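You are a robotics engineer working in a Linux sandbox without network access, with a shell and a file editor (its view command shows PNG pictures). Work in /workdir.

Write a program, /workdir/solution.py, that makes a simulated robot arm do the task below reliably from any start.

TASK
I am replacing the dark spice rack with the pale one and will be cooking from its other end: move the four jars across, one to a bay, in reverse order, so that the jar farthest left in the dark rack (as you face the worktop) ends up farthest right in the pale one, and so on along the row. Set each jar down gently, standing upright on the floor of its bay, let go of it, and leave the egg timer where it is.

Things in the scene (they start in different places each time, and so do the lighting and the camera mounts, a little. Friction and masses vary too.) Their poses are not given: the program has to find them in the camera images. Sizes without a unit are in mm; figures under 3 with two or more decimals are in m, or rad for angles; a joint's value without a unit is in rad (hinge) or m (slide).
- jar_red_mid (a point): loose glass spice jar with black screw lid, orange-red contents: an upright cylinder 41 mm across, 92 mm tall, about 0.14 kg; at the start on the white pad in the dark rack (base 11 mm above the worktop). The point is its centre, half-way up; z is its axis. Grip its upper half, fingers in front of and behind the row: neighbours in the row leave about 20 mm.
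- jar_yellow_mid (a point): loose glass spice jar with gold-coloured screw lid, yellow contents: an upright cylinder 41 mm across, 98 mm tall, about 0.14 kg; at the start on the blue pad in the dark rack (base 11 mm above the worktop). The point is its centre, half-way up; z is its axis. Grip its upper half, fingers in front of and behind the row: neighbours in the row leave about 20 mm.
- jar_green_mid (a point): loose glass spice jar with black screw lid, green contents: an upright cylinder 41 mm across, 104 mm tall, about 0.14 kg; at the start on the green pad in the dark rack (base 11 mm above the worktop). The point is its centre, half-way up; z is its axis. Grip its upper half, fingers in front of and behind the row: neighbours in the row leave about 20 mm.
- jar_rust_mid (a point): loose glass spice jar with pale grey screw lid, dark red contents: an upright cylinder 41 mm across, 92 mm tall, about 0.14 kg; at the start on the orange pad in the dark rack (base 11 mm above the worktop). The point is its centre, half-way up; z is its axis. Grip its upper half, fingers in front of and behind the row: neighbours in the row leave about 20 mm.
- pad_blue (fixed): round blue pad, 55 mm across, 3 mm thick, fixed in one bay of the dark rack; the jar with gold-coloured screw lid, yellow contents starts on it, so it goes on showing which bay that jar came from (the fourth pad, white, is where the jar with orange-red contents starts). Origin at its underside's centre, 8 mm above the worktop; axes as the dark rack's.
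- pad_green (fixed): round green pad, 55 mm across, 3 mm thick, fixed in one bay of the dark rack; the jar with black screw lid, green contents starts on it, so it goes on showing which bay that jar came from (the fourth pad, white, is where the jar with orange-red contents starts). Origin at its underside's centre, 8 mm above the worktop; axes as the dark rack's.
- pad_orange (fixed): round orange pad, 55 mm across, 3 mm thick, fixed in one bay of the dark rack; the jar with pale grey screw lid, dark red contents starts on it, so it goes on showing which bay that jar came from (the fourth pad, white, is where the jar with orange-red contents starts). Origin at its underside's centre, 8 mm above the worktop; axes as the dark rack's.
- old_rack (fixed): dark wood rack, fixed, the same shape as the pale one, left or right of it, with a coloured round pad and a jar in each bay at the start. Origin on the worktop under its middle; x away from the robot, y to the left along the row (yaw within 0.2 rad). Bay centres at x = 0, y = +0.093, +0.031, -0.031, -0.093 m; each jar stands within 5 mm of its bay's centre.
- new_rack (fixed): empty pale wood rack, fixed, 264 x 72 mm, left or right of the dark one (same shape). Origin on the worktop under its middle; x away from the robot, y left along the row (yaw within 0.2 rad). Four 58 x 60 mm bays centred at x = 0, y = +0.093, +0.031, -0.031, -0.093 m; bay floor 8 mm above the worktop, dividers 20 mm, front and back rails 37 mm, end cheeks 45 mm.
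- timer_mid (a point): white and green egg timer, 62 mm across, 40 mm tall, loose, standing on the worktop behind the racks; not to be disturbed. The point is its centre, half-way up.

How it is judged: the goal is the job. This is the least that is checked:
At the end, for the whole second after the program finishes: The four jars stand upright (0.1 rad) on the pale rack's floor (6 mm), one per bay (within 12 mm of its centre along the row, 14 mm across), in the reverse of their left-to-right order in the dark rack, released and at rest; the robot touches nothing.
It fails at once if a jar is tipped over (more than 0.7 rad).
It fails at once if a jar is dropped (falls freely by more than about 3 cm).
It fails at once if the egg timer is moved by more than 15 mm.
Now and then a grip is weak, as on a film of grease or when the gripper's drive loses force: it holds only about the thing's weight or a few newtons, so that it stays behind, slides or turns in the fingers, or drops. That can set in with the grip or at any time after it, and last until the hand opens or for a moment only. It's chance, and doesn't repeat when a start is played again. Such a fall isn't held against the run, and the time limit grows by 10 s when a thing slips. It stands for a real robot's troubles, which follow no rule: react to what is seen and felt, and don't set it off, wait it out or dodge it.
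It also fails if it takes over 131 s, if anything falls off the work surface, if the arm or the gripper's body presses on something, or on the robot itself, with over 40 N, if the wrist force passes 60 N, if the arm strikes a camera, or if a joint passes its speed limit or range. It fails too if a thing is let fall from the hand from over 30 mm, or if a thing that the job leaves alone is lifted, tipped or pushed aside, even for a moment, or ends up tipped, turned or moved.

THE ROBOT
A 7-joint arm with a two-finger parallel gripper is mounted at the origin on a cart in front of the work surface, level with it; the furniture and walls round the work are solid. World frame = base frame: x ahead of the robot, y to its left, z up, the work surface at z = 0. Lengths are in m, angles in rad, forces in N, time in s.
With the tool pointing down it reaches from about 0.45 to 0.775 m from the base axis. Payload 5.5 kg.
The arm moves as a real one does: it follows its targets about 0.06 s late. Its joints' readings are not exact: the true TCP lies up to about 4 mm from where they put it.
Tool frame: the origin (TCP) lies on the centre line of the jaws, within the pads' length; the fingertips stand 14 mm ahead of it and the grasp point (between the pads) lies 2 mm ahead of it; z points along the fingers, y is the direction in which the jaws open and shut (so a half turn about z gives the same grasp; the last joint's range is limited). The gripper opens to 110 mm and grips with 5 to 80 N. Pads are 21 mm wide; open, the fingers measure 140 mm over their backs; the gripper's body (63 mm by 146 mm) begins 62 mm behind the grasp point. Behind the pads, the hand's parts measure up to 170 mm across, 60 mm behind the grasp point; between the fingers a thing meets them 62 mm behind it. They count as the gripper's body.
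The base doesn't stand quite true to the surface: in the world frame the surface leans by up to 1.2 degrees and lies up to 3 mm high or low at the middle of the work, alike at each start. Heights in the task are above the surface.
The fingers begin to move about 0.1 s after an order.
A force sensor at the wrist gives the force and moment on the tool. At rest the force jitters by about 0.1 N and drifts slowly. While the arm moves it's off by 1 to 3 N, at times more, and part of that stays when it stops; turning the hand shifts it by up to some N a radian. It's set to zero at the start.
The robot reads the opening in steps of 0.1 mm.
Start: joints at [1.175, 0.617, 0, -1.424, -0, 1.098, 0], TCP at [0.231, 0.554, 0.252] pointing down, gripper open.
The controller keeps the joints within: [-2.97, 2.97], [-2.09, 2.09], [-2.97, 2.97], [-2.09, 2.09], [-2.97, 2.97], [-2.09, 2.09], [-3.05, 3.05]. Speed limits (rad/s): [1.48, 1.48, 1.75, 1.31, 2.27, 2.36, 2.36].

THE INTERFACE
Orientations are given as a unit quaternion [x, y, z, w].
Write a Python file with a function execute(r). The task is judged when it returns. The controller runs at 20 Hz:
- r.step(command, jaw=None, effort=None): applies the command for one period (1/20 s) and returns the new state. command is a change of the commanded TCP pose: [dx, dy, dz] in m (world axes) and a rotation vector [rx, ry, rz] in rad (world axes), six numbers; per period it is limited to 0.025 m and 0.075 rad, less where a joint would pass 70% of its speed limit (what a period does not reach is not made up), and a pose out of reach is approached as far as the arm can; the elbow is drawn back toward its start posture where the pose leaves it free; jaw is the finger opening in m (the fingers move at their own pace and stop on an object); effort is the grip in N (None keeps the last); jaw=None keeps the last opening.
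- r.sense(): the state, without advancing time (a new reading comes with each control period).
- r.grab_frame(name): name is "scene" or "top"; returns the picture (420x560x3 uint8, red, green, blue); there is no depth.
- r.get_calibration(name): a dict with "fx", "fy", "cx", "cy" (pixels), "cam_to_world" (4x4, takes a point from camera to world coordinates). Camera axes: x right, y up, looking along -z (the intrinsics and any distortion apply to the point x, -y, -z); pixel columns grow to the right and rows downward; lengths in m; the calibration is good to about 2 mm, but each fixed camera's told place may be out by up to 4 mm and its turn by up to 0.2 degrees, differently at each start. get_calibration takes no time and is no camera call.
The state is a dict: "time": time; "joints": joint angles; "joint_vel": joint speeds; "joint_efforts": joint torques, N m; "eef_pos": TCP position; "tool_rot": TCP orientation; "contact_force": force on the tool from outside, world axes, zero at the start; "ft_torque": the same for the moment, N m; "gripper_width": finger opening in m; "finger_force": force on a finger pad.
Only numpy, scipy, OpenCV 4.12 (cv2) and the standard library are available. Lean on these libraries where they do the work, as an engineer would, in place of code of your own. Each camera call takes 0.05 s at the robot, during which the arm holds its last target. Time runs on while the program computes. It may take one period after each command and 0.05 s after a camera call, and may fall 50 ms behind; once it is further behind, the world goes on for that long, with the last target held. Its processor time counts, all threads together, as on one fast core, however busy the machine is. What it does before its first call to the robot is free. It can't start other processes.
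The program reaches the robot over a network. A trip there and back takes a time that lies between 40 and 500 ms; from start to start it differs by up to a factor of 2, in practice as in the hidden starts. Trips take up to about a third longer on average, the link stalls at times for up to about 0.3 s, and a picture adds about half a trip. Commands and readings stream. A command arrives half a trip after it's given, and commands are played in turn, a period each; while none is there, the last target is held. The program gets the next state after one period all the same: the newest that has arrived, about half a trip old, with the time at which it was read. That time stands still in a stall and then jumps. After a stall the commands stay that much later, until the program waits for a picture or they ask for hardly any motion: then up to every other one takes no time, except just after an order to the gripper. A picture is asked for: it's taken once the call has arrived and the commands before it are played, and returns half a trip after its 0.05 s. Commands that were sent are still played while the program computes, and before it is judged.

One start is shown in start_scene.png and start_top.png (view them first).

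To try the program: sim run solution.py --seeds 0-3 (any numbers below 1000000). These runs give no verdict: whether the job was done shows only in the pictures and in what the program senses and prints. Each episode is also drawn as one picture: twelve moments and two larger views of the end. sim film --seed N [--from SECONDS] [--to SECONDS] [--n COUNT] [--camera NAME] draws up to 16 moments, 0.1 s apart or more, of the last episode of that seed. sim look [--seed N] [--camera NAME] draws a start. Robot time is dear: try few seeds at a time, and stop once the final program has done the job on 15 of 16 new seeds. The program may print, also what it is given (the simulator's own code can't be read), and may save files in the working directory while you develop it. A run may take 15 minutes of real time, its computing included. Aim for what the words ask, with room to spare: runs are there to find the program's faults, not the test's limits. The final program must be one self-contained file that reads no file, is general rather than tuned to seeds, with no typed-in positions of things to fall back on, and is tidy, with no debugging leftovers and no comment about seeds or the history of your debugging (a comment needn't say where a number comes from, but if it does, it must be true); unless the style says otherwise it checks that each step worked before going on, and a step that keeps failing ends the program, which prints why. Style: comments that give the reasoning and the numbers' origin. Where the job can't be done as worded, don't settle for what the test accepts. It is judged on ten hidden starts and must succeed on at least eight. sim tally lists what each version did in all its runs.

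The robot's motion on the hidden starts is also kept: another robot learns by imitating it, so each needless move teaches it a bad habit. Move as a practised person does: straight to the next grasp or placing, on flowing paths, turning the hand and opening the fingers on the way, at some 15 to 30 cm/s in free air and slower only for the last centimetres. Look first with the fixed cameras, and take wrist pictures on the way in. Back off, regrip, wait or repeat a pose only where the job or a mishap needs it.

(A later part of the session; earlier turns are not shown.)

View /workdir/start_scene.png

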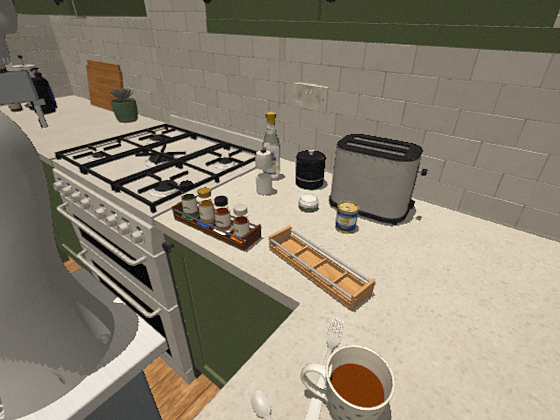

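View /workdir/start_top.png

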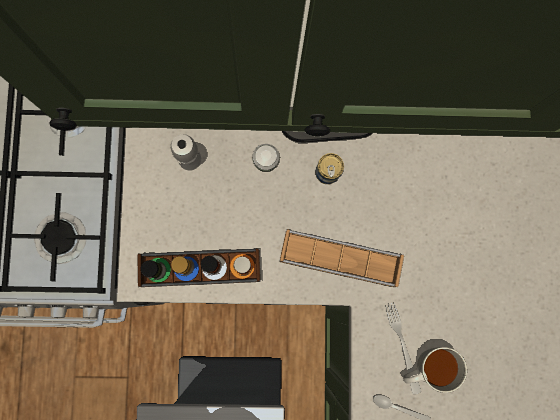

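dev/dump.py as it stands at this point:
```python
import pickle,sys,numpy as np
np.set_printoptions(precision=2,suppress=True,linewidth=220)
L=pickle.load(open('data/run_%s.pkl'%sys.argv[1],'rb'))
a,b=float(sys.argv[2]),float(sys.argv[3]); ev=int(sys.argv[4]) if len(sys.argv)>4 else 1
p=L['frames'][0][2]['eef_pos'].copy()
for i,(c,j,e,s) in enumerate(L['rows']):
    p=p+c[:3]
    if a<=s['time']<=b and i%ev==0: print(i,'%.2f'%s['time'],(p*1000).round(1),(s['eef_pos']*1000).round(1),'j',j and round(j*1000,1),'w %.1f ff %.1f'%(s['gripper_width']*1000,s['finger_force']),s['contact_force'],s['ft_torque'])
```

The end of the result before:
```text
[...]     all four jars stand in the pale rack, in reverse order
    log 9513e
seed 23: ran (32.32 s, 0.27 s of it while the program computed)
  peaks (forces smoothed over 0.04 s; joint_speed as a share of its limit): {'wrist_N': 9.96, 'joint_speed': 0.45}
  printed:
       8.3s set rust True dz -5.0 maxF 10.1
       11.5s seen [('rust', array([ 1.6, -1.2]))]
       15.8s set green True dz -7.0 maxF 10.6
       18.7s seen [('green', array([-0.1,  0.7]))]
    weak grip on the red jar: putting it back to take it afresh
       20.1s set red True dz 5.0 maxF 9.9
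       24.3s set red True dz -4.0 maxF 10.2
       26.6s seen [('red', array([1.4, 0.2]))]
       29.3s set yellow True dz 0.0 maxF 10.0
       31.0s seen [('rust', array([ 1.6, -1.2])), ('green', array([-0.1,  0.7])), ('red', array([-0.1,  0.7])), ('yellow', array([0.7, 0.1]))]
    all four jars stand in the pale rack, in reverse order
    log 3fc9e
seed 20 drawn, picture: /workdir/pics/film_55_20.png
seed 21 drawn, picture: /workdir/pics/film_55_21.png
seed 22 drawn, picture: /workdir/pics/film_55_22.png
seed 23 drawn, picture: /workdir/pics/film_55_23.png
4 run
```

```bash
cd /workdir && python3 dev/dump.py b483a 15.0 17.0 1
```

View /workdir/pics/film_55_21.png

```text
280 15.00 [ 466.9 -287.6   80.7] [ 466.9 -287.7   84.5] j None w 39.9 ff 5.0 [0.37 0.05 0.39] [-0.02  0.03 -0.  ]
281 15.04 [ 466.9 -287.6   79.7] [ 466.9 -287.6   83.5] j None w 39.9 ff 5.0 [0.22 0.18 0.55] [-0.01  0.02  0.01]
282 15.10 [ 466.9 -287.6   78.7] [ 466.9 -287.6   82.2] j None w 39.9 ff 5.0 [0.06 0.38 0.52] [-0.01  0.02  0.01]
283 15.15 [ 466.8 -287.6   77.7] [ 466.9 -287.6   81.2] j None w 39.9 ff 5.0 [0.18 0.4  0.8 ] [-0.01  0.02 -0.01]
284 15.18 [ 466.8 -287.5   76.7] [ 466.9 -287.6   80.6] j None w 39.9 ff 5.0 [-0.14  0.07  0.37] [-0.02  0.03 -0.01]
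285 15.25 [ 466.8 -287.5   75.7] [ 466.9 -287.6   79.3] j None w 39.9 ff 5.0 [0.45 0.42 0.35] [-0.02  0.04 -0.  ]
286 15.30 [ 466.8 -287.5   74.7] [ 466.9 -287.6   78.3] j None w 39.9 ff 5.0 [0.77 0.38 0.21] [-0.02  0.04 -0.01]
287 15.35 [ 466.8 -287.5   73.7] [ 466.9 -287.6   77.3] j None w 39.9 ff 5.0 [0.43 0.48 0.38] [-0.02  0.04 -0.01]
288 15.35 [ 466.8 -287.5   72.7] [ 466.9 -287.6   77.3] j None w 39.9 ff 5.0 [0.43 0.48 0.38] [-0.02  0.04 -0.01]
289 15.45 [ 466.8 -287.5   72.7] [ 466.8 -287.5   75.3] j None w 39.9 ff 5.0 [0.45 0.09 0.64] [-0.01  0.03 -0.01]
290 15.49 [ 466.8 -287.4   71.7] [ 466.8 -287.5   74.4] j None w 39.9 ff 5.0 [0.51 0.24 1.  ] [-0.01  0.02 -0.02]
291 15.55 [ 466.8 -287.4   70.7] [ 466.8 -287.5   73.3] j None w 39.9 ff 5.0 [0.8  0.24 0.05] [-0.02 -0.   -0.  ]
292 15.60 [ 466.8 -287.4   69.7] [ 466.8 -287.4   72.8] j None w 39.9 ff 5.0 [0.38 0.02 0.76] [-0.01 -0.   -0.01]
293 15.65 [ 466.8 -287.4   68.7] [ 466.9 -287.5   72.2] j None w 39.9 ff 5.0 [0.44 0.34 1.42] [-0.01  0.02  0.  ]
294 15.70 [ 466.8 -287.4   67.7] [ 466.9 -287.5   71.3] j None w 39.9 ff 5.0 [0.92 0.07 1.13] [-0.01  0.03 -0.01]
295 15.75 [ 466.8 -287.4   66.7] [ 466.8 -287.4   70.3] j None w 39.9 ff 5.0 [1.06 0.19 1.28] [-0.    0.01 -0.  ]
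296 15.79 [ 466.8 -287.4   66.7] [ 466.8 -287.4   69.4] j 70.0 w 39.9 ff 5.0 [0.62 0.46 0.94] [-0.01  0.01 -0.01]
297 15.84 [ 466.8 -287.4   66.7] [ 466.8 -287.4   68.4] j None w 39.9 ff 5.0 [0.73 0.3  1.1 ] [-0.01  0.   -0.01]
298 15.90 [ 466.8 -287.4   66.7] [ 466.8 -287.4   67.3] j None w 39.9 ff 5.0 [0.64 0.21 0.01] [-0.01 -0.02 -0.  ]
299 15.95 [ 466.8 -287.4   66.7] [ 466.8 -287.3   66.8] j None w 39.9 ff 5.0 [0.6  0.34 0.09] [-0.02 -0.02 -0.  ]
300 15.99 [ 466.8 -287.4   66.7] [ 466.8 -287.3   66.7] j None w 41.5 ff 0.0 [ 0.43  0.51 -0.05] [-0.01  0.01 -0.  ]
301 16.05 [ 466.8 -287.4   66.7] [ 466.8 -287.3   66.7] j None w 56.6 ff 0.0 [0.5  0.36 0.11] [-0.02  0.02  0.  ]
302 16.10 [ 466.8 -287.4   67.6] [ 466.8 -287.4   66.7] j 70.0 w 65.3 ff 0.0 [0.6  0.41 0.12] [-0.01  0.01 -0.  ]
303 16.15 [ 466.8 -287.4   70.2] [ 466.8 -287.4   66.7] j 70.0 w 68.4 ff 0.0 [0.52 0.36 0.13] [-0.01  0.01  0.  ]
304 16.19 [ 466.8 -287.5   74.6] [ 466.8 -287.4   66.7] j 70.0 w 69.3 ff 0.0 [0.7  0.43 0.03] [-0.03  0.   -0.01]
305 16.24 [ 466.9 -287.6   80.6] [ 466.8 -287.3   67.1] j 70.0 w 69.8 ff 0.0 [ 0.9   0.42 -0.77] [-0.02 -0.01 -0.01]
306 16.29 [ 466.9 -287.7   88.4] [ 466.7 -287.3   68.5] j 70.0 w 69.9 ff 0.0 [ 0.7   0.28 -1.86] [-0.03  0.01  0.  ]
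307 16.33 [ 466.9 -287.9   98. ] [ 466.7 -287.3   71. ] j 70.0 w 70.0 ff 0.0 [ 0.62  0.15 -2.13] [-0.03  0.02 -0.  ]
308 16.40 [ 467.  -288.1  109.3] [ 466.7 -287.5   77.5] j 70.0 w 70.0 ff 0.0 [ 0.7  -0.02 -2.  ] [-0.03  0.01 -0.01]
309 16.45 [ 467.  -287.7  121.2] [ 466.7 -287.6   84.4] j 70.0 w 70.0 ff 0.0 [-0.24  0.28 -1.94] [-0.04 -0.    0.01]
310 16.49 [ 467.1 -285.3  131.2] [ 466.7 -287.7   91.5] j 70.0 w 70.0 ff 0.0 [-0.14 -0.59 -1.74] [-0.01 -0.01  0.  ]
311 16.55 [ 467.2 -281.1  139. ] [ 466.8 -287.9  103.5] j 70.0 w 70.0 ff 0.0 [-0.01 -0.97 -2.17] [-0.03  0.01 -0.01]
312 16.60 [ 467.3 -275.2  145. ] [ 467.  -287.8  115. ] j 70.0 w 70.0 ff 0.0 [ 0.67 -1.36  0.92] [-0.09  0.02  0.  ]
313 16.63 [ 467.5 -267.1  149.3] [ 467.1 -287.1  122.5] j 70.0 w 70.0 ff 0.0 [ 0.3  -1.74  1.22] [-0.11 -0.   -0.  ]
314 16.70 [ 467.6 -256.8  151.8] [ 467.2 -283.4  135. ] j 70.0 w 70.0 ff 0.0 [ 0.28 -2.56  1.79] [-0.13 -0.01 -0.01]
315 16.75 [ 467.8 -244.5  152.5] [ 467.4 -278.3  142. ] j 70.0 w 70.0 ff 0.0 [-0.49 -2.43  2.22] [-0.14  0.02  0.  ]
316 16.80 [ 468.  -230.7  152.8] [ 467.5 -271.4  147.2] j 70.0 w 70.0 ff 0.0 [-0.79 -2.51  2.04] [-0.16  0.01  0.01]
317 16.85 [ 468.2 -216.7  153. ] [ 467.7 -262.3  150.6] j 70.0 w 70.0 ff 0.0 [-0.95 -2.31  2.6 ] [-0.15  0.   -0.02]
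318 16.90 [ 468.5 -202.8  153.3] [ 467.9 -250.9  152.3] j 70.0 w 70.0 ff 0.0 [-0.08 -2.32  0.33] [-0.13  0.01 -0.01]
319 16.95 [ 468.7 -188.9  153.5] [ 468.1 -237.9  152.8] j 70.0 w 70.0 ff 0.0 [ 0.02 -1.17 -0.2 ] [-0.08  0.03 -0.01]
320 17.00 [ 468.9 -174.9  153.8] [ 468.2 -223.9  153. ] j 70.0 w 70.0 ff 0.0 [0.61 0.67 0.48] [-0.03  0.01  0.  ]
```

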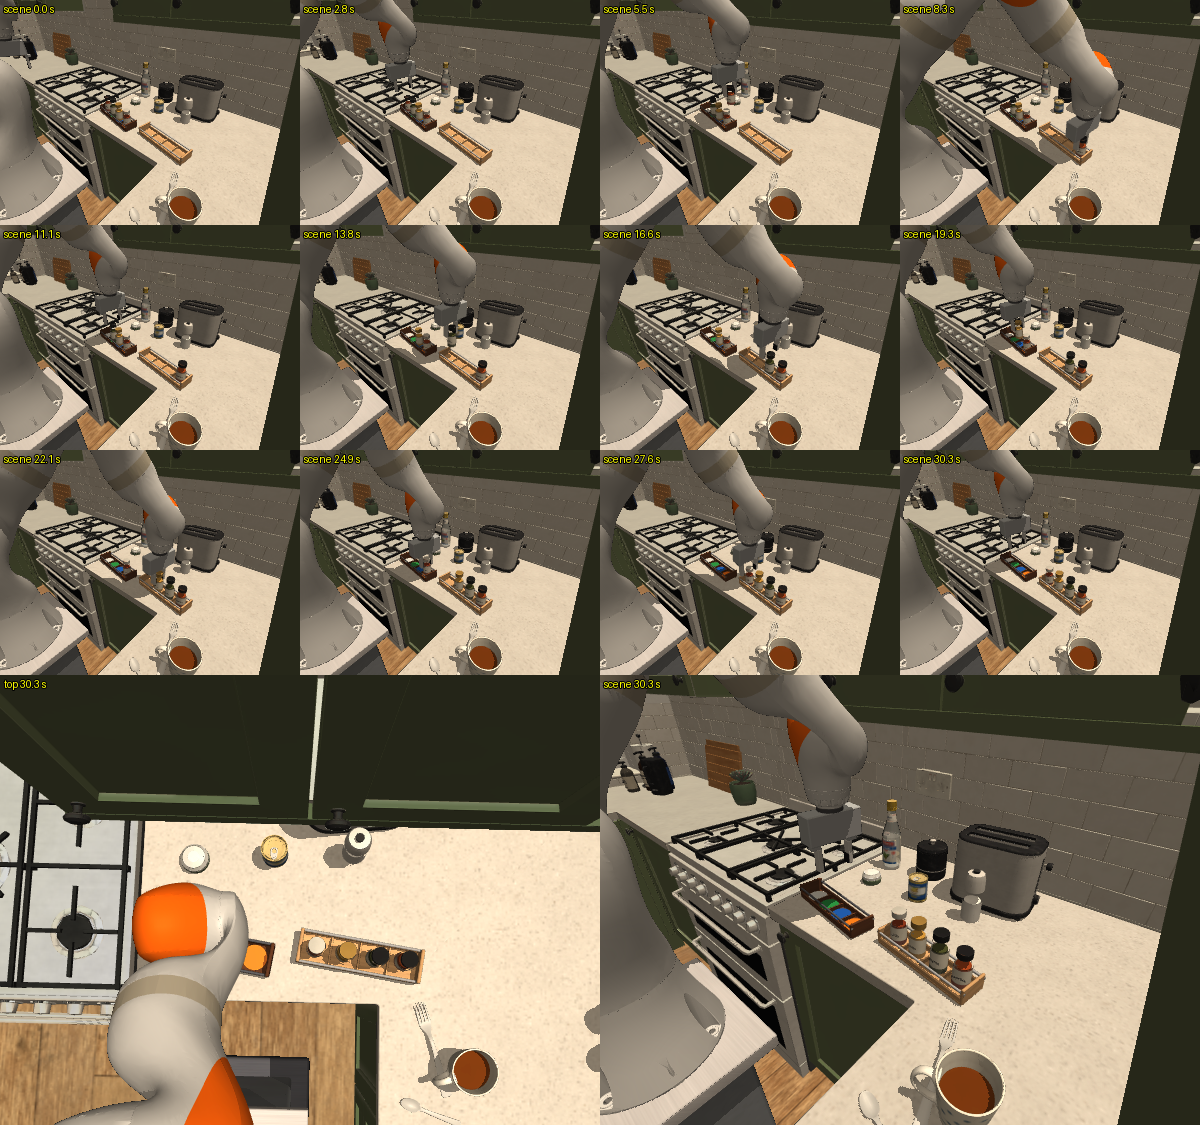

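```bash
cd /workdir && python3 dev/dump.py b483a 11.5 15.0 2; sim tally | tail -2
```

```bash
cd /workdir && python3 dev/dump.py b483a 20.8 22.6 1
```

```text
218 11.89 [486.5  86.5  84.3] [486.5  86.5  84.3] j None w 39.7 ff 15.0 [ 0.29  0.19 -0.06] [-0.02  0.01 -0.  ]
220 11.97 [486.5  86.4  87.8] [486.5  86.5  84.3] j None w 39.7 ff 15.0 [ 0.35  0.26 -0.03] [-0.03 -0.01 -0.01]
222 12.09 [486.6  86.2  98.1] [486.5  86.5  85.1] j None w 39.7 ff 15.0 [ 0.77  0.31 -0.8 ] [ 0.   -0.03  0.  ]
224 12.18 [486.6  85.9 115.4] [486.3  86.3  88.6] j None w 39.7 ff 15.0 [-0.06  0.65 -2.4 ] [-0.03  0.02 -0.  ]
226 12.30 [486.9  85.5 136.1] [486.4  86.1 101.9] j None w 39.7 ff 15.0 [ 0.66 -0.11 -3.22] [-0.01  0.   -0.  ]
228 12.40 [491.6  84.4 149.4] [486.5  85.8 120.6] j None w 39.7 ff 15.0 [ 0.25 -0.   -0.89] [-0.02  0.03  0.01]
230 12.50 [502.3  82.3 153.2] [487.8  85.3 139.8] j None w 39.7 ff 15.0 [-2.47 -0.32  1.86] [0.02 0.14 0.  ]
232 12.60 [518.2  75.4 153. ] [494.1  84.  150.9] j None w 39.7 ff 15.0 [-2.02  0.2   1.67] [-0.01  0.15  0.01]
234 12.70 [529.7  60.2 152.7] [506.2  81.2 153.3] j None w 39.7 ff 15.0 [-1.31  3.   -1.04] [0.08 0.07 0.02]
236 12.79 [534.   36.7 152.3] [520.2  73.4 153.1] j None w 39.7 ff 15.0 [ 1.52  2.78 -1.09] [ 0.1  -0.08 -0.  ]
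238 12.89 [532.2  12.  151.9] [530.6  56.7 152.7] j None w 39.7 ff 15.0 [ 2.56  1.63 -0.94] [ 0.1  -0.12  0.02]
240 13.00 [528.7 -12.6 151.4] [533.9  30.7 152.1] j None w 39.7 ff 15.0 [ 1.23 -0.42 -0.52] [-0.02 -0.09  0.  ]
242 13.10 [524.8 -37.1 151. ] [531.4   5.9 151.7] j None w 39.7 ff 15.0 [-0.1   1.1  -1.11] [-0.03 -0.    0.  ]
244 13.20 [520.3 -61.5 150.6] [527.8 -18.6 151.3] j None w 39.7 ff 15.0 [ 0.42 -0.18  0.04] [-0.02  0.01 -0.01]
246 13.29 [515.3 -85.8 150.2] [524.1 -41.1 150.9] j None w 39.7 ff 15.0 [ 0.1   0.07 -0.58] [-0.02  0.    0.01]
248 13.38 [ 509.8 -109.9  149.8] [520.  -63.4 150.6] j None w 39.7 ff 15.0 [ 0.88  0.96 -1.07] [-0.04 -0.01 -0.  ]
250 13.49 [ 504.  -134.1  149.4] [514.4 -89.7 150.1] j None w 39.7 ff 15.0 [ 0.01  0.7  -1.06] [-0.03 -0.    0.  ]
252 13.60 [ 498.3 -158.2  148.9] [ 508.4 -115.9  149.6] j None w 39.7 ff 15.0 [ 0.1  -0.36 -0.82] [-0.01  0.02 -0.  ]
254 13.70 [ 492.5 -182.3  148.5] [ 502.6 -140.   149.2] j None w 39.7 ff 15.0 [-0.34 -0.83 -0.57] [-0.01  0.02 -0.01]
256 13.78 [ 486.7 -206.5  148.1] [ 497.8 -160.1  148.9] j None w 39.7 ff 15.0 [ 0.23 -0.08 -1.45] [-0.   -0.01  0.01]
258 13.90 [ 481.  -230.6  147.7] [ 491.1 -188.3  148.4] j None w 39.7 ff 15.0 [ 0.46  0.29 -1.02] [-0.01  0.02 -0.01]
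260 14.00 [ 475.3 -254.6  147.3] [ 485.4 -212.4  148. ] j None w 39.7 ff 15.0 [ 0.67  0.28 -0.99] [-0.01  0.02 -0.01]
262 14.09 [ 470.7 -273.7  145.1] [ 480.1 -234.5  147.6] j None w 39.7 ff 15.0 [ 0.67  0.11 -0.92] [-0.01  0.01 -0.01]
264 14.19 [ 468.  -284.7  135.9] [ 474.5 -257.9  147.2] j None w 39.7 ff 15.0 [ 1.62 -1.03 -0.48] [-0.07  0.04  0.  ]
266 14.30 [ 467.  -288.3  120.6] [ 470.  -277.   143.2] j None w 39.7 ff 15.0 [-1.39 -2.04  1.26] [-0.14  0.06  0.01]
268 14.40 [ 467.  -288.1  108.2] [ 467.7 -286.3  132.3] j None w 39.7 ff 15.0 [-0.39 -1.6   0.26] [-0.14  0.03 -0.  ]
270 14.50 [ 466.9 -287.9   99.4] [ 466.9 -288.4  117.4] j None w 39.7 ff 15.0 [ 0.68  0.04 -1.44] [-0.05  0.01  0.  ]
272 14.60 [ 466.9 -287.8   93. ] [ 466.8 -288.   105.8] j None w 39.7 ff 15.0 [ 0.44  0.68 -1.83] [-0.01 -0.    0.01]
274 14.70 [ 466.9 -287.7   88.4] [ 466.8 -287.9   97.6] j None w 39.9 ff 5.0 [-0.06  0.14 -1.39] [-0.01  0.01  0.  ]
276 14.80 [ 466.9 -287.7   85.1] [ 466.8 -287.8   91.7] j None w 39.9 ff 5.0 [ 0.    0.11 -1.02] [-0.01 -0.01 -0.  ]
278 14.90 [ 466.9 -287.6   82.7] [ 466.8 -287.7   87.5] j None w 39.9 ff 5.0 [-0.46  0.52 -0.49] [-0.01  0.01  0.  ]
280 15.00 [ 466.9 -287.6   80.7] [ 466.9 -287.7   84.5] j None w 39.9 ff 5.0 [0.37 0.05 0.39] [-0.02  0.03 -0.  ]
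version 15, dev/run.py: 4 runs, on seeds 20-23; peak wrist force 10 N, highest fall 0 mm, largest shift of a thing to be left alone 0 mm
The program as it stands hasn't run.
```

```text
392 20.82 [ 476.3 -225.8  114.8] [ 478.2 -219.6  134.5] j None w 39.7 ff 15.0 [ 0.25 -0.33  0.64] [-0.06  0.02  0.  ]
393 20.87 [ 476.3 -225.7  108.3] [ 477.3 -223.2  128.7] j None w 39.7 ff 15.0 [-0.12 -1.46  0.83] [-0.09 -0.01 -0.  ]
394 20.88 [ 476.2 -225.6  102.8] [ 477.1 -223.7  127.5] j None w 39.7 ff 15.0 [ 0.08 -1.85  0.32] [-0.11  0.02 -0.01]
395 20.97 [ 476.2 -225.5   98.1] [ 476.2 -225.9  114. ] j None w 39.7 ff 15.0 [ 0.1  -0.98 -2.  ] [-0.06  0.03  0.01]
396 21.02 [ 476.2 -225.5   94.2] [ 476.1 -225.8  108. ] j None w 39.7 ff 15.0 [ 0.39  0.98 -0.95] [-0.02  0.03  0.01]
397 21.05 [ 476.2 -225.4   90.8] [ 476.1 -225.7  104.5] j None w 39.7 ff 15.0 [ 0.73  0.74 -1.41] [-0.    0.02 -0.02]
398 21.12 [ 476.2 -225.3   87.9] [ 476.2 -225.5   98.3] j None w 39.7 ff 15.0 [ 0.78  0.31 -0.88] [-0.01 -0.   -0.01]
399 21.16 [ 476.2 -225.3   85.5] [ 476.1 -225.4   94.9] j None w 39.9 ff 5.0 [ 0.41  0.2  -1.84] [-0.01  0.02 -0.01]
400 21.22 [ 476.2 -225.3   83.4] [ 476.1 -225.3   90.8] j None w 39.9 ff 5.0 [ 1.14  0.4  -0.88] [-0.02  0.03 -0.01]
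401 21.27 [ 476.2 -225.2   81.7] [ 476.1 -225.3   87.9] j None w 39.9 ff 5.0 [ 0.54 -0.19 -0.94] [-0.01  0.01 -0.02]
402 21.32 [ 476.1 -225.2   80.2] [ 476.1 -225.3   85.5] j None w 39.9 ff 5.0 [ 0.07 -0.09 -0.93] [-0.    0.01 -0.  ]
403 21.36 [ 476.1 -225.2   78.9] [ 476.1 -225.2   83.7] j None w 39.9 ff 5.0 [-0.28  0.05 -1.27] [-0.01  0.01  0.01]
404 21.42 [ 476.1 -225.2   77.8] [ 476.1 -225.2   81.7] j None w 39.9 ff 5.0 [-0.18  0.36 -0.87] [-0.01  0.01  0.  ]
405 21.47 [ 476.1 -225.2   76.8] [ 476.1 -225.2   80.2] j None w 39.9 ff 5.0 [-0.11  0.54 -1.23] [-0.02 -0.    0.01]
406 21.51 [ 476.1 -225.1   75.8] [ 476.1 -225.2   79.1] j None w 39.9 ff 5.0 [ 0.03  0.15 -1.14] [-0.    0.    0.01]
407 21.57 [ 476.1 -225.1   74.8] [ 476.1 -225.1   77.8] j None w 39.9 ff 5.0 [ 0.14 -0.12 -0.29] [-0. -0.  0.]
408 21.61 [ 476.1 -225.1   73.8] [ 476.1 -225.1   77. ] j None w 39.9 ff 5.0 [-0.02  0.13 -0.71] [0. 0. 0.]
409 21.67 [ 476.1 -225.1   72.8] [ 476.1 -225.1   75.8] j None w 39.9 ff 5.0 [-0.16  0.44 -0.76] [-0.01  0.    0.01]
410 21.71 [ 476.1 -225.1   71.8] [ 476.1 -225.1   75. ] j None w 39.9 ff 5.0 [-0.08  0.28 -0.43] [ 0.01  0.01 -0.02]
411 21.75 [ 476.1 -225.    70.8] [ 476.1 -225.1   74.1] j None w 39.9 ff 5.0 [-0.02  0.38 -0.48] [0.   0.01 0.  ]
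412 21.82 [ 476.1 -225.    69.8] [ 476.1 -225.1   72.8] j None w 39.9 ff 5.0 [-0.02  0.11 -1.13] [-0.01  0.   -0.01]
413 21.87 [ 476.1 -225.    68.8] [ 476.1 -225.    71.8] j None w 39.9 ff 5.0 [ 0.2   0.38 -0.86] [-0.01  0.   -0.01]
414 21.91 [ 476.1 -225.    67.8] [ 476.1 -225.    71. ] j None w 39.9 ff 5.0 [ 0.42  0.3  -0.59] [-0.01 -0.   -0.01]
415 21.97 [ 476.1 -225.    66.8] [ 476.2 -225.1   69.9] j None w 39.9 ff 5.0 [-1.28  0.61  9.47] [ 0.03  0.41 -0.01]
416 22.02 [ 476.1 -225.    66.8] [ 476.2 -225.1   69. ] j 70.0 w 39.9 ff 5.0 [-1.19  0.67  9.93] [ 0.04  0.4  -0.02]
417 22.06 [ 476.1 -225.    66.8] [ 476.2 -225.1   68.2] j None w 39.9 ff 5.0 [-0.91  0.42  9.56] [ 0.03  0.42 -0.02]
418 22.12 [ 476.1 -225.    66.8] [ 476.2 -225.    67.2] j None w 39.9 ff 5.0 [-0.61  0.04  9.25] [ 0.    0.29 -0.01]
419 22.16 [ 476.1 -225.    66.8] [ 476.2 -225.    67. ] j None w 39.9 ff 5.0 [-1.05  0.09  9.62] [ 0.01  0.33 -0.02]
420 22.22 [ 476.1 -225.    66.8] [ 476.1 -225.    66.9] j None w 49.0 ff 0.0 [ 0.08  0.23 -0.33] [-0.01  0.03 -0.  ]
421 22.26 [ 476.1 -225.    66.8] [ 476.1 -225.    66.8] j None w 60.6 ff 0.0 [ 0.19  0.08 -0.14] [-0.02  0.02 -0.01]
422 22.31 [ 476.1 -225.    67.7] [ 476.1 -225.    66.8] j 70.0 w 66.7 ff 0.0 [ 0.24  0.13 -0.11] [-0.02  0.01 -0.02]
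423 22.37 [ 476.1 -225.    70.1] [ 476.1 -225.    66.8] j 70.0 w 69.0 ff 0.0 [ 0.15  0.04 -0.24] [-0.03  0.01 -0.01]
424 22.41 [ 476.1 -225.1   74.3] [ 476.1 -225.    66.9] j 70.0 w 69.6 ff 0.0 [ 0.16  0.15 -0.76] [-0.04  0.02 -0.  ]
425 22.45 [ 476.1 -225.2   80.1] [ 476.  -225.    67.5] j 70.0 w 69.8 ff 0.0 [ 0.56 -0.07 -1.9 ] [-0.02  0.03 -0.01]
426 22.52 [ 476.2 -225.3   87.6] [ 476.  -225.    70.4] j 70.0 w 70.0 ff 0.0 [ 0.28 -0.32 -1.31] [-0.02  0.01 -0.01]
427 22.57 [ 476.2 -225.5   96.7] [ 476.  -225.    74.5] j 70.0 w 70.0 ff 0.0 [ 0.25  0.37 -1.45] [-0.03  0.01  0.01]
```

```bash
cd /workdir && cat > dev/w.py <<'EOF'
import pickle,glob,numpy as np
for f in sorted(glob.glob('data/run_*.pkl')):
    d=pickle.load(open(f,'rb')); R=d['rows']
    w=np.array([r[3]['gripper_width'] for r in R])*1000; ff=np.array([r[3]['finger_force'] for r in R]); z=np.array([r[3]['eef_pos'][2] for r in R])*1000
    idx=[i for i in range(1,len(w)) if w[i-1]>=38.5 and w[i]<38.5]
    for i in idx:
        print(f[-9:-4],"t=%.1f"%R[i][3]['time'],"w",np.round(w[i-2:i+8],1),"ff",np.round(ff[i-2:i+8]),"z",np.round(z[i-2:i+8]))
EOF
python3 dev/w.py
```

```text
31d3a t=6.5 w [44.  44.  12.7  3.7  1.3  0.5  0.5  0.5  0.5  0.5] ff [0. 0. 0. 0. 0. 0. 0. 0. 0. 0.] z [136. 136. 136. 136. 136. 136. 136. 136. 136. 136.]
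45222 t=4.3 w [44.  44.  37.2 18.   6.3  1.8  0.8  0.5  0.5  0.5] ff [0. 0. 0. 0. 0. 0. 0. 0. 0. 0.] z [155. 156. 155. 155. 155. 155. 154. 154. 154. 154.]
bf6f5 t=5.5 w [44.  44.  34.9 18.   6.3  1.8  0.9  0.5  0.5  0.5] ff [0. 0. 0. 0. 0. 0. 0. 0. 0. 0.] z [138. 138. 138. 138. 137. 137. 137. 137. 137. 137.]
e64e8 t=27.9 w [44.  44.  27.  24.1  3.7  1.1  0.5  0.5  0.5  0.5] ff [0. 0. 0. 0. 0. 0. 0. 0. 0. 0.] z [138. 138. 138. 138. 136. 133. 131. 130. 130. 130.]
f49d8 t=6.0 w [39.7 39.4 23.3  8.2  2.8  0.8  0.5  0.5  0.5  0.5] ff [10. 10.  0.  0.  0.  0.  0.  0.  0.  0.] z [109. 119. 129. 136. 141. 145. 145. 146. 145. 145.]
```

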